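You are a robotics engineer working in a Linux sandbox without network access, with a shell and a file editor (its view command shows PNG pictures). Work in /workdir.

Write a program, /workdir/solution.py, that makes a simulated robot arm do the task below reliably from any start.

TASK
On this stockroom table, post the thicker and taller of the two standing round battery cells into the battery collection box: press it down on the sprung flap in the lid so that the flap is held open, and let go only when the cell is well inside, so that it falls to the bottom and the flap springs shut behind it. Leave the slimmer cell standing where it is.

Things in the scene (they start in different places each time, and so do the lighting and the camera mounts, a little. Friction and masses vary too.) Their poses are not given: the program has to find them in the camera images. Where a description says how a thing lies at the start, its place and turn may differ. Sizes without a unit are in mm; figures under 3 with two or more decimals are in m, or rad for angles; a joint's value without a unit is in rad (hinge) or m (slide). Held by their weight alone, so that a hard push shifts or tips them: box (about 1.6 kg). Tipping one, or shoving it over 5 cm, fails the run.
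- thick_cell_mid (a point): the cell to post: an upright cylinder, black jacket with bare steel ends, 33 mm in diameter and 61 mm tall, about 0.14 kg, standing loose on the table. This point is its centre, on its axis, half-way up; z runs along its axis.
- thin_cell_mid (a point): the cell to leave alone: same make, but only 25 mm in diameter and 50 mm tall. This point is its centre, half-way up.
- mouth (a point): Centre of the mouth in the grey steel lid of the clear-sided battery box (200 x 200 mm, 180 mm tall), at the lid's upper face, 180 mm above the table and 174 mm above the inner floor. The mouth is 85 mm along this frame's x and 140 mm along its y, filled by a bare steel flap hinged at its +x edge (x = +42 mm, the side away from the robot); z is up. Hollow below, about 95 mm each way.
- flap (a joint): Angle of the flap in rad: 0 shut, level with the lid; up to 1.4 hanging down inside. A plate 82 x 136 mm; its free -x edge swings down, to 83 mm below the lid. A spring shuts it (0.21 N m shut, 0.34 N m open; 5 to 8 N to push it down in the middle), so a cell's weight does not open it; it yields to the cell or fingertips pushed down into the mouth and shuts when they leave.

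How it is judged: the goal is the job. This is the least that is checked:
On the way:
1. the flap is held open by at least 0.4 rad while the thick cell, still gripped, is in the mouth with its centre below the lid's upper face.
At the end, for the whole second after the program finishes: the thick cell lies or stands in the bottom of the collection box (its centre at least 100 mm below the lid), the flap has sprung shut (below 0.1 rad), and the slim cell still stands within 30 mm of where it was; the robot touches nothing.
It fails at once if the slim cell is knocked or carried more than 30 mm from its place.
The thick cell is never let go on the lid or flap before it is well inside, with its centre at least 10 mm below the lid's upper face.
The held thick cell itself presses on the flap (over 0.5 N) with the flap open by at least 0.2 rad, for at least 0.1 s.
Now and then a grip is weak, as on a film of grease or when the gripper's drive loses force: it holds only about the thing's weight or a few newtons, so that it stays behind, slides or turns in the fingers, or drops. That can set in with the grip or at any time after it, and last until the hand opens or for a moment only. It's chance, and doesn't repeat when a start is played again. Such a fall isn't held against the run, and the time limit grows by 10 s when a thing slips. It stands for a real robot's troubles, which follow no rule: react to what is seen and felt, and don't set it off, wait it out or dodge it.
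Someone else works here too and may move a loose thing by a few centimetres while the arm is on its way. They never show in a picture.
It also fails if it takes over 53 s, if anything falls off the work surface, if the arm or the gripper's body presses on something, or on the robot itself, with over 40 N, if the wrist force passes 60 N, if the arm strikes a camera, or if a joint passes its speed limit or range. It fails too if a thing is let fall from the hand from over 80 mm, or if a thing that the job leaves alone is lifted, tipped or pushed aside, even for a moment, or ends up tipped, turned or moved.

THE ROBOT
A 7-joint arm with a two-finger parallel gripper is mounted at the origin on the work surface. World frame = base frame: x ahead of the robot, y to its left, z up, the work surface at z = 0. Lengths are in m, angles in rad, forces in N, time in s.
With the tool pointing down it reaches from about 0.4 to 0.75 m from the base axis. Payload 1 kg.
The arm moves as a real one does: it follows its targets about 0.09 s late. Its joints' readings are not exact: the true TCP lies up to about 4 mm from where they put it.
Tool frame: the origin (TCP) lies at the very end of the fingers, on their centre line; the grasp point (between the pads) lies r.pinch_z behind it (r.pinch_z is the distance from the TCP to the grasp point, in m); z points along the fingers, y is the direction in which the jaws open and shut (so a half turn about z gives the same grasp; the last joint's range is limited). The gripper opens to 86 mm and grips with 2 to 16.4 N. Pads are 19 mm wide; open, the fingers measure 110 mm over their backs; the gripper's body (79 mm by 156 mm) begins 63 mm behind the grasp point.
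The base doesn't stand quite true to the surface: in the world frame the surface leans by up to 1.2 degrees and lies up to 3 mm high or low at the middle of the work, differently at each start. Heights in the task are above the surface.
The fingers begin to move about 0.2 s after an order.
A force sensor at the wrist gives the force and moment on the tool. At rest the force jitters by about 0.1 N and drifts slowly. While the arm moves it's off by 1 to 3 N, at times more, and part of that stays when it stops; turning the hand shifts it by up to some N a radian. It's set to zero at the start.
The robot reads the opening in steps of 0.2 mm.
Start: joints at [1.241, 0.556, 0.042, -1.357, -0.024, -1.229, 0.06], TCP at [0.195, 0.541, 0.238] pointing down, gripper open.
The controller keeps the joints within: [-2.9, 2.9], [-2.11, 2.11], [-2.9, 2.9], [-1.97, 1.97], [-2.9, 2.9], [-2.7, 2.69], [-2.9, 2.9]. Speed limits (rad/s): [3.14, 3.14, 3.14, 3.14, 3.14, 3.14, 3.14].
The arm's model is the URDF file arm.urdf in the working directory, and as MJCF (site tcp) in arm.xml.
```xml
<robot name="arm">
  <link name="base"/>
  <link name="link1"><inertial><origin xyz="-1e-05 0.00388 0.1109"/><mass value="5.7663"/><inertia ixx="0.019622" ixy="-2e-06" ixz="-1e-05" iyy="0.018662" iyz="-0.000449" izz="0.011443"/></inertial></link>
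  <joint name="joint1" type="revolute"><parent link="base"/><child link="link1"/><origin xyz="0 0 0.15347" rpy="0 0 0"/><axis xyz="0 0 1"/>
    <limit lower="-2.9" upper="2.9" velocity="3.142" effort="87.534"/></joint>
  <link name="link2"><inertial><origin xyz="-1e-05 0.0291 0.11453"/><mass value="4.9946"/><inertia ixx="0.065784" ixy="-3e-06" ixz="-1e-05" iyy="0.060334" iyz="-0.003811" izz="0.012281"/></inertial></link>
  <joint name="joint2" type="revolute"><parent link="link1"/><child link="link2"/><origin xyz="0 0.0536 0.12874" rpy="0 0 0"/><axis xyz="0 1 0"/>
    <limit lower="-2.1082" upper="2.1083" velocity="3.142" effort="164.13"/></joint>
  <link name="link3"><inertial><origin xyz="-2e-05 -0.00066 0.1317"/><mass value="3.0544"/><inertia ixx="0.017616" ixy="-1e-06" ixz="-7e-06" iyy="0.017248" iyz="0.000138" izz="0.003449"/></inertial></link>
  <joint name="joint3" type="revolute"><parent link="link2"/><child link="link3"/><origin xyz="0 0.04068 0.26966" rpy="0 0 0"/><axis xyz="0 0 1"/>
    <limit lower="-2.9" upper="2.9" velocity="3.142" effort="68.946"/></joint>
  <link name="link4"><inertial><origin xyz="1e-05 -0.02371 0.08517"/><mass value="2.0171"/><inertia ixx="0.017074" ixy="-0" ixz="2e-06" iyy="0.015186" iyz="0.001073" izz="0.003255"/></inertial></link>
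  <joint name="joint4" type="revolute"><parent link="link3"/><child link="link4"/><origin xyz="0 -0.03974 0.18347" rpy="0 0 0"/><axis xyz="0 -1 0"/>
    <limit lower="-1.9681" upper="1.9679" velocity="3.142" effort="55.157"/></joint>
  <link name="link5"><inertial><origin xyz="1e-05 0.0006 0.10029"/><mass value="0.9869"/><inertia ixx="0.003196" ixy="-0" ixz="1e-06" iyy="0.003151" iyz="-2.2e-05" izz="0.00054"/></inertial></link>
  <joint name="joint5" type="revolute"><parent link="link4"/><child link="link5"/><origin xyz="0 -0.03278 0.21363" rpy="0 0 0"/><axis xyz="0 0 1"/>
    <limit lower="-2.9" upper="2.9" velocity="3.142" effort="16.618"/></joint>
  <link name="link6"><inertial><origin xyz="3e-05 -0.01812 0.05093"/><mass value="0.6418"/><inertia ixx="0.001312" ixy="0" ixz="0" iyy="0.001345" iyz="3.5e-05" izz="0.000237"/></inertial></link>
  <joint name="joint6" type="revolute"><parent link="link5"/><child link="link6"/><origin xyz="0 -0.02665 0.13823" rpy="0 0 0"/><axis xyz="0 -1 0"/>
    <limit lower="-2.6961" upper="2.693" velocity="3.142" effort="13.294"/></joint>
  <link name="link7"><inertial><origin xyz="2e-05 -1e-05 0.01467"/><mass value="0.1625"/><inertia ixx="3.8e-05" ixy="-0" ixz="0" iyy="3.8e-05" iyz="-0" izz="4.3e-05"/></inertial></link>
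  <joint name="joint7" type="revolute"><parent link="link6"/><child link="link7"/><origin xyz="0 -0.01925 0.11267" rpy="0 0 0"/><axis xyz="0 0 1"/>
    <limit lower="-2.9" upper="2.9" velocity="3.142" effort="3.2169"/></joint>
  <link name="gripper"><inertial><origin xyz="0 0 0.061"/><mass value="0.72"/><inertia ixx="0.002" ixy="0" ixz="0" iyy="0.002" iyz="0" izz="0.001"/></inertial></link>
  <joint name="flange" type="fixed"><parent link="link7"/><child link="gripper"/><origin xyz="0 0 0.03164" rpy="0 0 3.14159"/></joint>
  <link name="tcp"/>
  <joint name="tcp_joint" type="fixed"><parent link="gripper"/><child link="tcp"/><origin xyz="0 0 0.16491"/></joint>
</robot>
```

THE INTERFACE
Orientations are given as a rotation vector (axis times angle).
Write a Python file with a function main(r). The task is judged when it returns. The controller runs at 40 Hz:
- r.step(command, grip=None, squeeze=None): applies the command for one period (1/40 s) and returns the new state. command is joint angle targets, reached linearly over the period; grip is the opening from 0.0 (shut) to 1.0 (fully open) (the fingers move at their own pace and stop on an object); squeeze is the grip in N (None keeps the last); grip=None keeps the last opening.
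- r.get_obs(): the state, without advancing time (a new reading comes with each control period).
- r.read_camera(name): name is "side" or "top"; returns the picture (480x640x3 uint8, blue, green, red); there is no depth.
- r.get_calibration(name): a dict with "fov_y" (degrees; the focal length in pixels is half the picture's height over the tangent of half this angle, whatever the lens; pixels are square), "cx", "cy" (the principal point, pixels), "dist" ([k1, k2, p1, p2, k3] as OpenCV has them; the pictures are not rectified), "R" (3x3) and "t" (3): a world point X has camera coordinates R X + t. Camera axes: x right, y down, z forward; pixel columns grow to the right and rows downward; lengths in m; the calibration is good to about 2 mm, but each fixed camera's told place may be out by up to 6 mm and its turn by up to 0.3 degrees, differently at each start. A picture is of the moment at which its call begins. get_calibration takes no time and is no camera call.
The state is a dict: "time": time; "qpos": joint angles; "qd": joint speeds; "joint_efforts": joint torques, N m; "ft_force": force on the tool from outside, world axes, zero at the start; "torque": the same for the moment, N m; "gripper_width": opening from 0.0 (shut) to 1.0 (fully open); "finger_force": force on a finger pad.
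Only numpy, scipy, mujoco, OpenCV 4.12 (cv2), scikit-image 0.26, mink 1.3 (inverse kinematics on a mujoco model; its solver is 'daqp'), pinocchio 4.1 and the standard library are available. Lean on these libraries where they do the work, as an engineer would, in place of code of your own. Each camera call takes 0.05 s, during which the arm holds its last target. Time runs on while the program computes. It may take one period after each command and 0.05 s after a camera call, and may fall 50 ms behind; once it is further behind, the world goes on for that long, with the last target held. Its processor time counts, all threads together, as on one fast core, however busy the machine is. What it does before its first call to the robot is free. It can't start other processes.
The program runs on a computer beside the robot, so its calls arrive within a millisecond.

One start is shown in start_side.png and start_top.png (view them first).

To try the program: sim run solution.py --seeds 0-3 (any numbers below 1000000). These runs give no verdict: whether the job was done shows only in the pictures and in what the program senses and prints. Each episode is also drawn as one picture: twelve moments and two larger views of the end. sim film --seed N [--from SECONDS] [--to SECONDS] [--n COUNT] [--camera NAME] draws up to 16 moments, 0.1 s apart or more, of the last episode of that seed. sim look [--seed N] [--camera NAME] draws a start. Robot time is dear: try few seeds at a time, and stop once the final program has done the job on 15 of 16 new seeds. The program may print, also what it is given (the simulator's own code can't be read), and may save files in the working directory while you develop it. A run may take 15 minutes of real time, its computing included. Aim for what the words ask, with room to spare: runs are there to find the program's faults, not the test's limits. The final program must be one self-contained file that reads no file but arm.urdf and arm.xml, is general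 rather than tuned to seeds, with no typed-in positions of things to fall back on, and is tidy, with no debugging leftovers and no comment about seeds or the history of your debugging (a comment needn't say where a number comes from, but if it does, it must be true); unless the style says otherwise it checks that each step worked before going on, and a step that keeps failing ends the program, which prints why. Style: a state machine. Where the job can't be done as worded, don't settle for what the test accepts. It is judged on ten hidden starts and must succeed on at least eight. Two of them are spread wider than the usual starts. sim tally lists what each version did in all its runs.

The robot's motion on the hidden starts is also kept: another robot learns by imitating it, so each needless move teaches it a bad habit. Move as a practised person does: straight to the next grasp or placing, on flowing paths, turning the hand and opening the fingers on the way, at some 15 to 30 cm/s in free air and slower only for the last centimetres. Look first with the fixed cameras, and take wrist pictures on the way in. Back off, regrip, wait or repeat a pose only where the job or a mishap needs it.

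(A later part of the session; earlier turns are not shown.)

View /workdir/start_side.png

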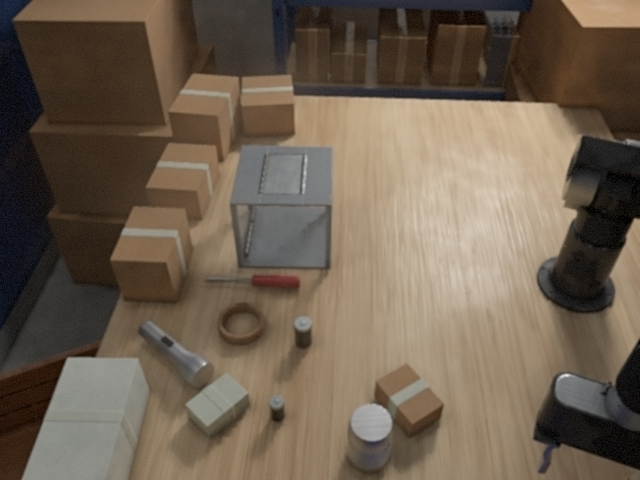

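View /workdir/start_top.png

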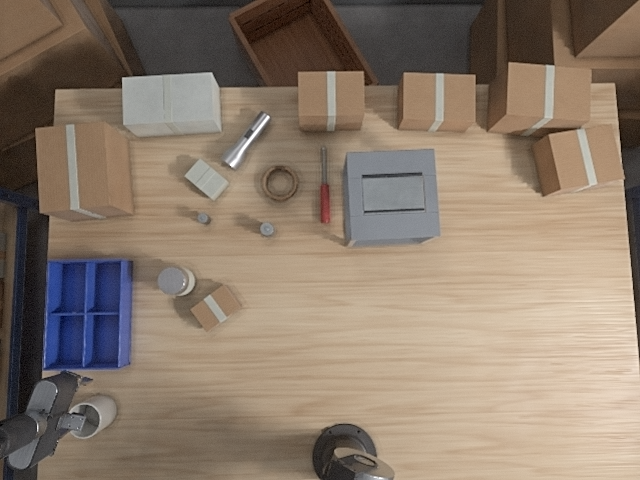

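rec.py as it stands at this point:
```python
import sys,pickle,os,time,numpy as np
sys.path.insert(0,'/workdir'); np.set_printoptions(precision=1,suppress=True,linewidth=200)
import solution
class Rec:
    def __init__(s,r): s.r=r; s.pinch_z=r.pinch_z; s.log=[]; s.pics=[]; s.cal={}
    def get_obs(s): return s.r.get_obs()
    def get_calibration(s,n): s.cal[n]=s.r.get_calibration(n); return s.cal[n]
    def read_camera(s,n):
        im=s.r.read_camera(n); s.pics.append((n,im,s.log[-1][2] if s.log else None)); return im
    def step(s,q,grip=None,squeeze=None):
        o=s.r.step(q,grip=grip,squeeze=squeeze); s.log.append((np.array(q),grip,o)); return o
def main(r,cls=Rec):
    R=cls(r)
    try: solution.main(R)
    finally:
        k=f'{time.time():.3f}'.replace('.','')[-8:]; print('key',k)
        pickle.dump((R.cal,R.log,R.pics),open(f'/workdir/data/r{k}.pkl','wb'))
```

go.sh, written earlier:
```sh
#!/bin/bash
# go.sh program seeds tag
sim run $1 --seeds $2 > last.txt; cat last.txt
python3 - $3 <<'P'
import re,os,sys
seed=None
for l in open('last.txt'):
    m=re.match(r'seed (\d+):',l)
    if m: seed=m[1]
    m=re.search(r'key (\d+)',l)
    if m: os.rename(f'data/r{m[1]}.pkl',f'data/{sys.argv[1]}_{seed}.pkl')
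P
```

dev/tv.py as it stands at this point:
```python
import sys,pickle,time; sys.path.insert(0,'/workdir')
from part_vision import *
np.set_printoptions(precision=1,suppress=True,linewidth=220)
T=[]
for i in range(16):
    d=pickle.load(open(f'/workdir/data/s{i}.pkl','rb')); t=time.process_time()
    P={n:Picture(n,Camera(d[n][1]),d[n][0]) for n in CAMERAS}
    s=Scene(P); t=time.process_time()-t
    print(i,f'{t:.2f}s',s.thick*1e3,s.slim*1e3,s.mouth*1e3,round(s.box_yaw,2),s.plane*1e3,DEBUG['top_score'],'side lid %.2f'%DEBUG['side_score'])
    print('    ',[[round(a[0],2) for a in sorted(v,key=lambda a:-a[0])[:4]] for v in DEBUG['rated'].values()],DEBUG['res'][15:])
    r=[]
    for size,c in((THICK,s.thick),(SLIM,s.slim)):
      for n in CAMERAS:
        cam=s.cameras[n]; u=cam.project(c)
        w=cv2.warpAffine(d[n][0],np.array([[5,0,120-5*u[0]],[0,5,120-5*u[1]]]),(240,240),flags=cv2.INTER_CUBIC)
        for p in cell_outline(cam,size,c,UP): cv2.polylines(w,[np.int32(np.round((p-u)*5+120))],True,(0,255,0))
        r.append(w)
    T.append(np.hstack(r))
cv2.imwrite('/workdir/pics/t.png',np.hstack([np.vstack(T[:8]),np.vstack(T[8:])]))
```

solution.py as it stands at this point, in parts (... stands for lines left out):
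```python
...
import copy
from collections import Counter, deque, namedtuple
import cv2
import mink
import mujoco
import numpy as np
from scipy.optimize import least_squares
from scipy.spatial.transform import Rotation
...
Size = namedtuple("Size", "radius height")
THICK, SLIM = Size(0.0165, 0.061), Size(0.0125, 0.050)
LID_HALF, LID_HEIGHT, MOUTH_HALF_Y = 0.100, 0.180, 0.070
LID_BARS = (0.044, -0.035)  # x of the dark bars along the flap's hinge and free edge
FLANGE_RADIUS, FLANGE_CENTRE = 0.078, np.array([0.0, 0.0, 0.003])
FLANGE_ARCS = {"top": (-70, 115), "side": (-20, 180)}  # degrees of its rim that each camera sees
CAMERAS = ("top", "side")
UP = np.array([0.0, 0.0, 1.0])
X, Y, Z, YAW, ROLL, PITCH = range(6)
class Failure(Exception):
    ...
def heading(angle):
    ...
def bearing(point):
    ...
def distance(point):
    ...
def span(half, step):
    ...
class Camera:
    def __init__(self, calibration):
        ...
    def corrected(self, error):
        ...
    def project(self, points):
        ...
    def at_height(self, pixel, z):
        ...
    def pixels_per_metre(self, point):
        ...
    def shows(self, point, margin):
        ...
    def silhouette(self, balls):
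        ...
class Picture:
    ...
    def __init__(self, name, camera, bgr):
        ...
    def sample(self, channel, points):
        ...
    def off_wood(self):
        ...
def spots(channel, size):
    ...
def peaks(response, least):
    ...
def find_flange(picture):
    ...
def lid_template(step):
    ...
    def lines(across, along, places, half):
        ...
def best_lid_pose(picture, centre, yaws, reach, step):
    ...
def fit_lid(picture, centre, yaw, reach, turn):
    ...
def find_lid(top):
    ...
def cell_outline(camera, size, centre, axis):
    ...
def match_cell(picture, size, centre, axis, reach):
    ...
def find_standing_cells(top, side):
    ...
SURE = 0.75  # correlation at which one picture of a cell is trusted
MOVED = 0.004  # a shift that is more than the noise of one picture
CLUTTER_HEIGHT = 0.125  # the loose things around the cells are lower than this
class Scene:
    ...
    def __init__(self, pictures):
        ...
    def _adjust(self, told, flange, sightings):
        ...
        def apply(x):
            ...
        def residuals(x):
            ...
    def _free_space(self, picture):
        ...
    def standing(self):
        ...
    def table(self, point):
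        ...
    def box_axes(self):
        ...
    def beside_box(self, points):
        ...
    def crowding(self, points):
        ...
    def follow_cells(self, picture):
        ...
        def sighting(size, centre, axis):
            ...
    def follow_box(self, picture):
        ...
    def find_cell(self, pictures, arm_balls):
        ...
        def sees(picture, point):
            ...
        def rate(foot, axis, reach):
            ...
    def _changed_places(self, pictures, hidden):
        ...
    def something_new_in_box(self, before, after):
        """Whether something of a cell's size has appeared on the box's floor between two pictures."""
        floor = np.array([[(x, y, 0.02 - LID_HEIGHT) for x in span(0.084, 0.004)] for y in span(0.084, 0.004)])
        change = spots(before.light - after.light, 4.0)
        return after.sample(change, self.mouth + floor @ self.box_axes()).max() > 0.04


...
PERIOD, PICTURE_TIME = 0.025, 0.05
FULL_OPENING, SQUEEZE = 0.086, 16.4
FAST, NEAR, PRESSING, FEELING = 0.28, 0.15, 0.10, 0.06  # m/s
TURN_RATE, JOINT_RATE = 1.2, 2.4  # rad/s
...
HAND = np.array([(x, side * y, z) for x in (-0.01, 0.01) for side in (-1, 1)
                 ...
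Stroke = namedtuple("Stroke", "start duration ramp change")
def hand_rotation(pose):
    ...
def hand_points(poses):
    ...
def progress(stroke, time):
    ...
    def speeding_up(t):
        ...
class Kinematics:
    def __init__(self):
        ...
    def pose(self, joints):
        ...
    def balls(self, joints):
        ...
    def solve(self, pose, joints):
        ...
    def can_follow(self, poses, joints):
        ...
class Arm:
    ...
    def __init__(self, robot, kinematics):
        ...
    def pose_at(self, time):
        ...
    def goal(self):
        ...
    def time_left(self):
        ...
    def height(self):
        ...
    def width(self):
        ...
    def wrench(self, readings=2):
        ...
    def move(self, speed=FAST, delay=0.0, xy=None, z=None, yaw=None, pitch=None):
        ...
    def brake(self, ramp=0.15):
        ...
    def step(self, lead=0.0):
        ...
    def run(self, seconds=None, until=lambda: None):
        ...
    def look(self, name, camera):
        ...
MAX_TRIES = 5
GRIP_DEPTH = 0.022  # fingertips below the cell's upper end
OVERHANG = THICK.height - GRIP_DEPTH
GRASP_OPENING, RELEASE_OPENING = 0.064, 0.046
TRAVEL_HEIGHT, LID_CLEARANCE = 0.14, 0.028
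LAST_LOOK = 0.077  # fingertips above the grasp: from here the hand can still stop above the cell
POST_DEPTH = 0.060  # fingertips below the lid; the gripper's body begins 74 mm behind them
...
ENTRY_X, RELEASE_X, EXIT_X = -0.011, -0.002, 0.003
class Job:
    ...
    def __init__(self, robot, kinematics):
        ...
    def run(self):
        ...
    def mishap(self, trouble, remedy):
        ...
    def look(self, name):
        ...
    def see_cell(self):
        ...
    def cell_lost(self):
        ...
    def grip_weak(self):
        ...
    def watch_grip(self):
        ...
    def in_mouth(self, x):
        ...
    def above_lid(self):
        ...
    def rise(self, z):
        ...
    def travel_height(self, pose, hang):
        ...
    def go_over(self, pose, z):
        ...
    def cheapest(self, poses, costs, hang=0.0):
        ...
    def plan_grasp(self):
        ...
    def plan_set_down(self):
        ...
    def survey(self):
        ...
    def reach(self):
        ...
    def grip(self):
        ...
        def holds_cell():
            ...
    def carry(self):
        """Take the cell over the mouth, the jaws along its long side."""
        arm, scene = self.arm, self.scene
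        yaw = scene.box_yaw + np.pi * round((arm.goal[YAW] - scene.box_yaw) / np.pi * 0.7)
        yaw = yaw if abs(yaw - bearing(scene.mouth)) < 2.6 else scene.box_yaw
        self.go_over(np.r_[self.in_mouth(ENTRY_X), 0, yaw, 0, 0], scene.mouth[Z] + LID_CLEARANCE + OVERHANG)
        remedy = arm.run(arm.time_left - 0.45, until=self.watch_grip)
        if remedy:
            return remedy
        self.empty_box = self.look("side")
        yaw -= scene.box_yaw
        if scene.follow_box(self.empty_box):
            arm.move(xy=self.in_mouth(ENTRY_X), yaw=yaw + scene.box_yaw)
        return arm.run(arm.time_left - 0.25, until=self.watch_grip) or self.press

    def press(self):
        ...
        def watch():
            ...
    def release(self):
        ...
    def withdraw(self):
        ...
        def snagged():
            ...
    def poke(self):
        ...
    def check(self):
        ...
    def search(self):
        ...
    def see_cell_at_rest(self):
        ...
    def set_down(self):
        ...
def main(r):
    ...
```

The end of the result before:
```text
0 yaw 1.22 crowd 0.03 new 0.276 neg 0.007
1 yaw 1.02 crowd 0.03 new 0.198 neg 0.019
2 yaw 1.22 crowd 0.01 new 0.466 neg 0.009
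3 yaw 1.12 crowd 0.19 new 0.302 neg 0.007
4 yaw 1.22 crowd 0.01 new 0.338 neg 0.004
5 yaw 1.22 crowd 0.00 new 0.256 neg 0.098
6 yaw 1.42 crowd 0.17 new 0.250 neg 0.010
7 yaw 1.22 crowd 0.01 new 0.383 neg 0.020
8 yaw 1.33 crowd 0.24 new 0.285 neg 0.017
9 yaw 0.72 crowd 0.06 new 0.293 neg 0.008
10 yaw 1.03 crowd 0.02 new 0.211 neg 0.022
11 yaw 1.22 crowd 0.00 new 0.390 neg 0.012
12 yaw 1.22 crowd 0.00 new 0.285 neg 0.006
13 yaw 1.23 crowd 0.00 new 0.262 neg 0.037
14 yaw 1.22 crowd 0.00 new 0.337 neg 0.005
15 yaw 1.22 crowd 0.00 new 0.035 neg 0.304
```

```bash
cd /workdir; python3 - <<'E'
s=open('solution.py').read()
s=s.replace(".max() > 0.04",".max() > 0.12")
s=s.replace('''        yaw = scene.box_yaw + np.pi * round((arm.goal[YAW] - scene.box_yaw) / np.pi * 0.7)
        yaw = yaw if abs(yaw - bearing(scene.mouth)) < 2.6 else scene.box_yaw
''','''        yaws = [yaw for yaw in scene.box_yaw + span(np.pi, np.pi) if abs(yaw - bearing(scene.mouth)) < 2.3]
        yaw = min(yaws, key=lambda yaw: abs(yaw - arm.goal[YAW]))
''')
open('solution.py','w').write(s)
E
cat > fault.py <<'E'
import sys,json,pickle,numpy as np; sys.path.insert(0,'/workdir')
import rec, solution as S
CFG=json.load(open('/workdir/faults.json'))
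T={i:pickle.load(open(f'/workdir/data/s{i}.pkl','rb'))['top'][1]['t'] for i in range(16)}
K=S.Kinematics()
run0=S.Job.run; JOB=[]
def run(self): JOB.append(self); run0(self)
S.Job.run=run
for nm in 'reach grip carry press release withdraw poke check search set_down'.split():
    def wrap(f,nm=nm):
        def g(self):
            print(f"  {self.arm.state['time']:.2f} {nm}",(self.arm.goal*[1e3,1e3,1e3,1,1,1]).round(2),self.scene.cell*1e3,self.scene.axis); self.now=nm; return f(self)
        g.__name__=nm; return g
    setattr(S.Job,nm,wrap(getattr(S.Job,nm)))
class F(rec.Rec):
    def __init__(s,r):
        super().__init__(r); t=r.get_calibration('top')['t']
        seed=min(T,key=lambda i:np.linalg.norm(T[i]-t)); s.f=CFG.get(str(seed),{}); s.t0=None; s.on=None; s.done=not s.f.get('kind'); print('fault',s.f)
        for k,v in s.f.get('set',{}).items(): setattr(S,k,v)
    def step(s,q,grip=None,squeeze=None):
        t=s.r.get_obs()['time']; f=s.f; j=JOB[0]
        if not s.done and s.on is None and getattr(j,'now','')==f['state']:
            s.t0=s.t0 or t
            if t-s.t0>=f['after']: s.on=t; print('  fault on',round(t,2),K.pose(s.r.get_obs()['qpos'])[:3]*1e3)
        act=s.on is not None and not s.done
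        if act:
            if f['kind']=='drop':
                if t-s.on<.15: grip=.46
                elif t-s.on>.3: s.done=True
            elif grip>0.1: s.done=True
            else: squeeze=2.
        o=super().step(q,grip,squeeze)
        if s.on and f.get('hide') and t-s.on<(.6 if f['kind']=='drop' else 99) and (not s.done or f['kind']=='drop'): o=dict(o,finger_force=16.4)
        return o
def main(r): rec.main(r,F)
E
cat > faults.json <<'E'
{"4":{"kind":"drop","state":"carry","after":0.0,"hide":1},
 "5":{"kind":"drop","state":"carry","after":0.9,"hide":1},
 "6":{"kind":"weak","state":"press","after":0.0,"hide":1}}
E
./go.sh fault.py 4-7 b; sim tally | tail -2
```

```text
seed 4: ran (16.07 s, 0.47 s of it while the program computed)
  peaks (forces smoothed over 0.04 s; joint_speed as a share of its limit): {'wrist_N': 31.26, 'joint_speed': 0.24}
  printed:
    fault {'kind': 'drop', 'state': 'carry', 'after': 0.0, 'hide': 1}
      0.00 reach [193.5 540.4 231.7   1.2   0.    0. ] [443.6 201.5  27.5] [0. 0. 1.]
      3.00 grip [443.6 201.5  36.    1.2   0.    0. ] [443.6 201.5  27.5] [0. 0. 1.]
      3.42 carry [443.6 201.5  36.    1.2   0.    0. ] [443.6 201.5  27.5] [0. 0. 1.]
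      fault on 3.42 [443.9 201.6  36. ]
    3.9 s: the cell slipped out of the fingers
      3.88 search [447.2 203.2 120.    1.2   0.    0. ] [443.6 201.5  27.5] [0. 0. 1.]
      4.38 reach [447.2 203.2 120.    1.2   0.    0. ] [439.7 202.   27.5] [0. 0. 1.]
      5.52 grip [439.7 201.9  36.    1.2   0.    0. ] [439.7 202.   27.5] [0. 0. 1.]
      5.94 carry [439.7 201.9  36.    1.2   0.    0. ] [439.7 202.   27.5] [0. 0. 1.]
    6.8 s: the grip went weak
      6.77 set_down [445.7 168.1 223.5   1.1   0.    0. ] [439.7 202.   27.5] [0. 0. 1.]
      9.19 reach [445.7 168.1  36.2   1.1   0.    0. ] [445.7 168.1  27.7] [0. 0. 1.]
      9.19 grip [445.7 168.1  36.2   1.1   0.    0. ] [445.7 168.1  27.7] [0. 0. 1.]
      9.67 carry [445.7 168.1  36.2   1.1   0.    0. ] [445.7 168.1  27.7] [0. 0. 1.]
      11.59 press [ 467.8 -161.4  245.8   -0.     0.     0. ] [445.7 168.1  27.7] [0. 0. 1.]
      13.22 release [ 476.8 -161.4  118.8   -0.     0.     0. ] [445.7 168.1  27.7] [0. 0. 1.]
      13.59 withdraw [ 476.8 -161.4  118.8   -0.     0.     0. ] [445.7 168.1  27.7] [0. 0. 1.]
      14.72 check [ 481.7 -161.5  213.8   -0.     0.     0. ] [445.7 168.1  27.7] [0. 0. 1.]
    Done: the cell is in the box and the flap has shut.
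    key 19018963
seed 5: ran (14.35 s, 0.45 s of it while the program computed)
  peaks (forces smoothed over 0.04 s; joint_speed as a share of its limit): {'wrist_N': 32.11, 'joint_speed': 0.25}
  printed:
    fault {'kind': 'drop', 'state': 'carry', 'after': 0.9, 'hide': 1}
      0.00 reach [194.2 541.2 238.2   1.2   0.    0. ] [421.3 198.6  30. ] [0. 0. 1.]
      3.05 grip [421.3 198.6  38.5   1.2   0.    0. ] [421.3 198.6  30. ] [0. 0. 1.]
      3.48 carry [421.3 198.6  38.5   1.2   0.    0. ] [421.3 198.6  30. ] [0. 0. 1.]
    3.7 s: the grip went weak
      3.67 set_down [425.  200.3  54.5   1.2   0.    0. ] [421.3 198.6  30. ] [0. 0. 1.]
      4.97 reach [425.  200.3  38.5   1.2   0.    0. ] [425.  200.4  30. ] [0. 0. 1.]
      4.97 grip [425.  200.3  38.5   1.2   0.    0. ] [425.  200.4  30. ] [0. 0. 1.]
      5.45 carry [425.  200.3  38.5   1.2   0.    0. ] [425.  200.4  30. ] [0. 0. 1.]
      fault on 5.45 [425.7 200.6  39.5]
    5.9 s: the cell slipped out of the fingers
      5.92 search [428.6 202.1 129.5   1.2   0.    0. ] [425.  200.4  30. ] [0. 0. 1.]
      6.42 reach [428.6 202.1 129.5   1.2   0.    0. ] [422.  203.3  30. ] [0. 0. 1.]
      7.53 grip [422.  203.3  38.5   1.2   0.    0. ] [422.  203.3  30. ] [0. 0. 1.]
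      7.95 carry [422.  203.3  38.5   1.2   0.    0. ] [422.  203.3  30. ] [0. 0. 1.]
      9.88 press [ 523.7 -115.5  242.1   -0.2    0.     0. ] [422.  203.3  30. ] [0. 0. 1.]
      11.50 release [ 532.6 -117.2  115.1   -0.2    0.     0. ] [422.  203.3  30. ] [0. 0. 1.]
      11.88 withdraw [ 532.6 -117.2  115.1   -0.2    0.     0. ] [422.  203.3  30. ] [0. 0. 1.]
      13.00 check [ 537.5 -118.2  210.1   -0.2    0.     0. ] [422.  203.3  30. ] [0. 0. 1.]
    Done: the cell is in the box and the flap has shut.
    key 19018067
seed 6: stopped at 12.56 s: the program stopped with an error, or used up its computing time (12.56 s, 0.41 s of it while the program computed)
  peaks (forces smoothed over 0.04 s; joint_speed as a share of its limit): {'wrist_N': 22.88, 'joint_speed': 0.34}
  printed:
    Traceback (most recent call last):
      File "/workdir/fault.py", line 35, in main
        def main(r): rec.main(r,F)
                     ~~~~~~~~^^^^^
      File "/workdir/rec.py", line 14, in main
        try: solution.main(R)
             ~~~~~~~~~~~~~^^^
      File "/workdir/solution.py", line 970, in main
        Job(r, kinematics).run()
        ~~~~~~~~~~~~~~~~~~~~~~^^
      File "/workdir/fault.py", line 7, in run
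        def run(self): JOB.append(self); run0(self)
                                         ~~~~^^^^^^
      File "/workdir/solution.py", line 653, in run
        state = state()
      File "/workdir/fault.py", line 12, in g
        print(f"  {self.arm.state['time']:.2f} {nm}",(self.arm.goal*[1e3,1e3,1e3,1,1,1]).round(2),self.scene.cell*1e3,self.scene.axis); self.now=nm; return f(self)
                                                                                                                                                            ~^^^^^^
      File "/workdir/solution.py", line 914, in search
        if arm.goal[Z] < scene.cell[Z] + 0.06 and distance(arm.goal - scene.cell) < 0.08:
                                                           ~~~~~~~~~^~~~~~~~~~~~
    ValueError: operands could not be broadcast together with shapes (6,) (3,) 
    fault {'kind': 'weak', 'state': 'press', 'after': 0.0, 'hide': 1}
      0.00 reach [193.9 541.3 238.2   1.2   0.    0. ] [605.5 110.   29.1] [0. 0. 1.]
      3.76 grip [605.5 110.   37.6   1.4   0.    0. ] [605.5 110.   29.1] [0. 0. 1.]
      4.18 carry [605.5 110.   37.6   1.4   0.    0. ] [605.5 110.   29.1] [0. 0. 1.]
      6.21 press [ 624.1 -155.4  246.3   -0.1    0.     0. ] [605.5 110.   29.1] [0. 0. 1.]
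      fault on 6.21 [ 621.3 -127.2  246.4]
    7.3 s: the cell slides up in the fingers and does not open the flap
      7.26 set_down [ 627.4 -155.8  156.3   -0.1    0.     0. ] [605.5 110.   29.1] [0. 0. 1.]
      11.96 search [ 456.5 -111.7   37.9   -0.1    0.     0. ] [ 456.5 -111.7   29.4] [0. 0. 1.]
    key 19007341
seed 7: ran (10.04 s, 0.44 s of it while the program computed)
  peaks (forces smoothed over 0.04 s; joint_speed as a share of its limit): {'wrist_N': 6.22, 'joint_speed': 0.25}
  printed:
    fault {}
      0.00 reach [193.9 540.2 231.5   1.2   0.    0. ] [499.  250.3  30.8] [0. 0. 1.]
      3.09 grip [499.  250.3  39.3   1.2   0.    0. ] [499.  250.3  30.8] [0. 0. 1.]
      3.52 carry [499.  250.3  39.3   1.2   0.    0. ] [499.  250.3  30.8] [0. 0. 1.]
      5.49 press [550.  -90.  247.7  -0.2   0.    0. ] [499.  250.3  30.8] [0. 0. 1.]
      7.12 release [558.8 -92.2 120.7  -0.2   0.    0. ] [499.  250.3  30.8] [0. 0. 1.]
      7.49 withdraw [558.8 -92.2 120.7  -0.2   0.    0. ] [499.  250.3  30.8] [0. 0. 1.]
      8.62 check [563.6 -93.4 215.7  -0.2   0.    0. ] [499.  250.3  30.8] [0. 0. 1.]
    Done: the cell is in the box and the flap has shut.
    key 19002869
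seed 4 drawn, picture: /workdir/pics/film_37_4.png
seed 5 drawn, picture: /workdir/pics/film_37_5.png
seed 6 drawn, picture: /workdir/pics/film_37_6.png
seed 7 drawn, picture: /workdir/pics/film_37_7.png
4 run
version 4, fault.py: 4 runs, on seeds 4-7; peak wrist force 32 N, highest fall 50 mm, largest shift of a thing to be left alone 0 mm
The program as it stands hasn't run.
```

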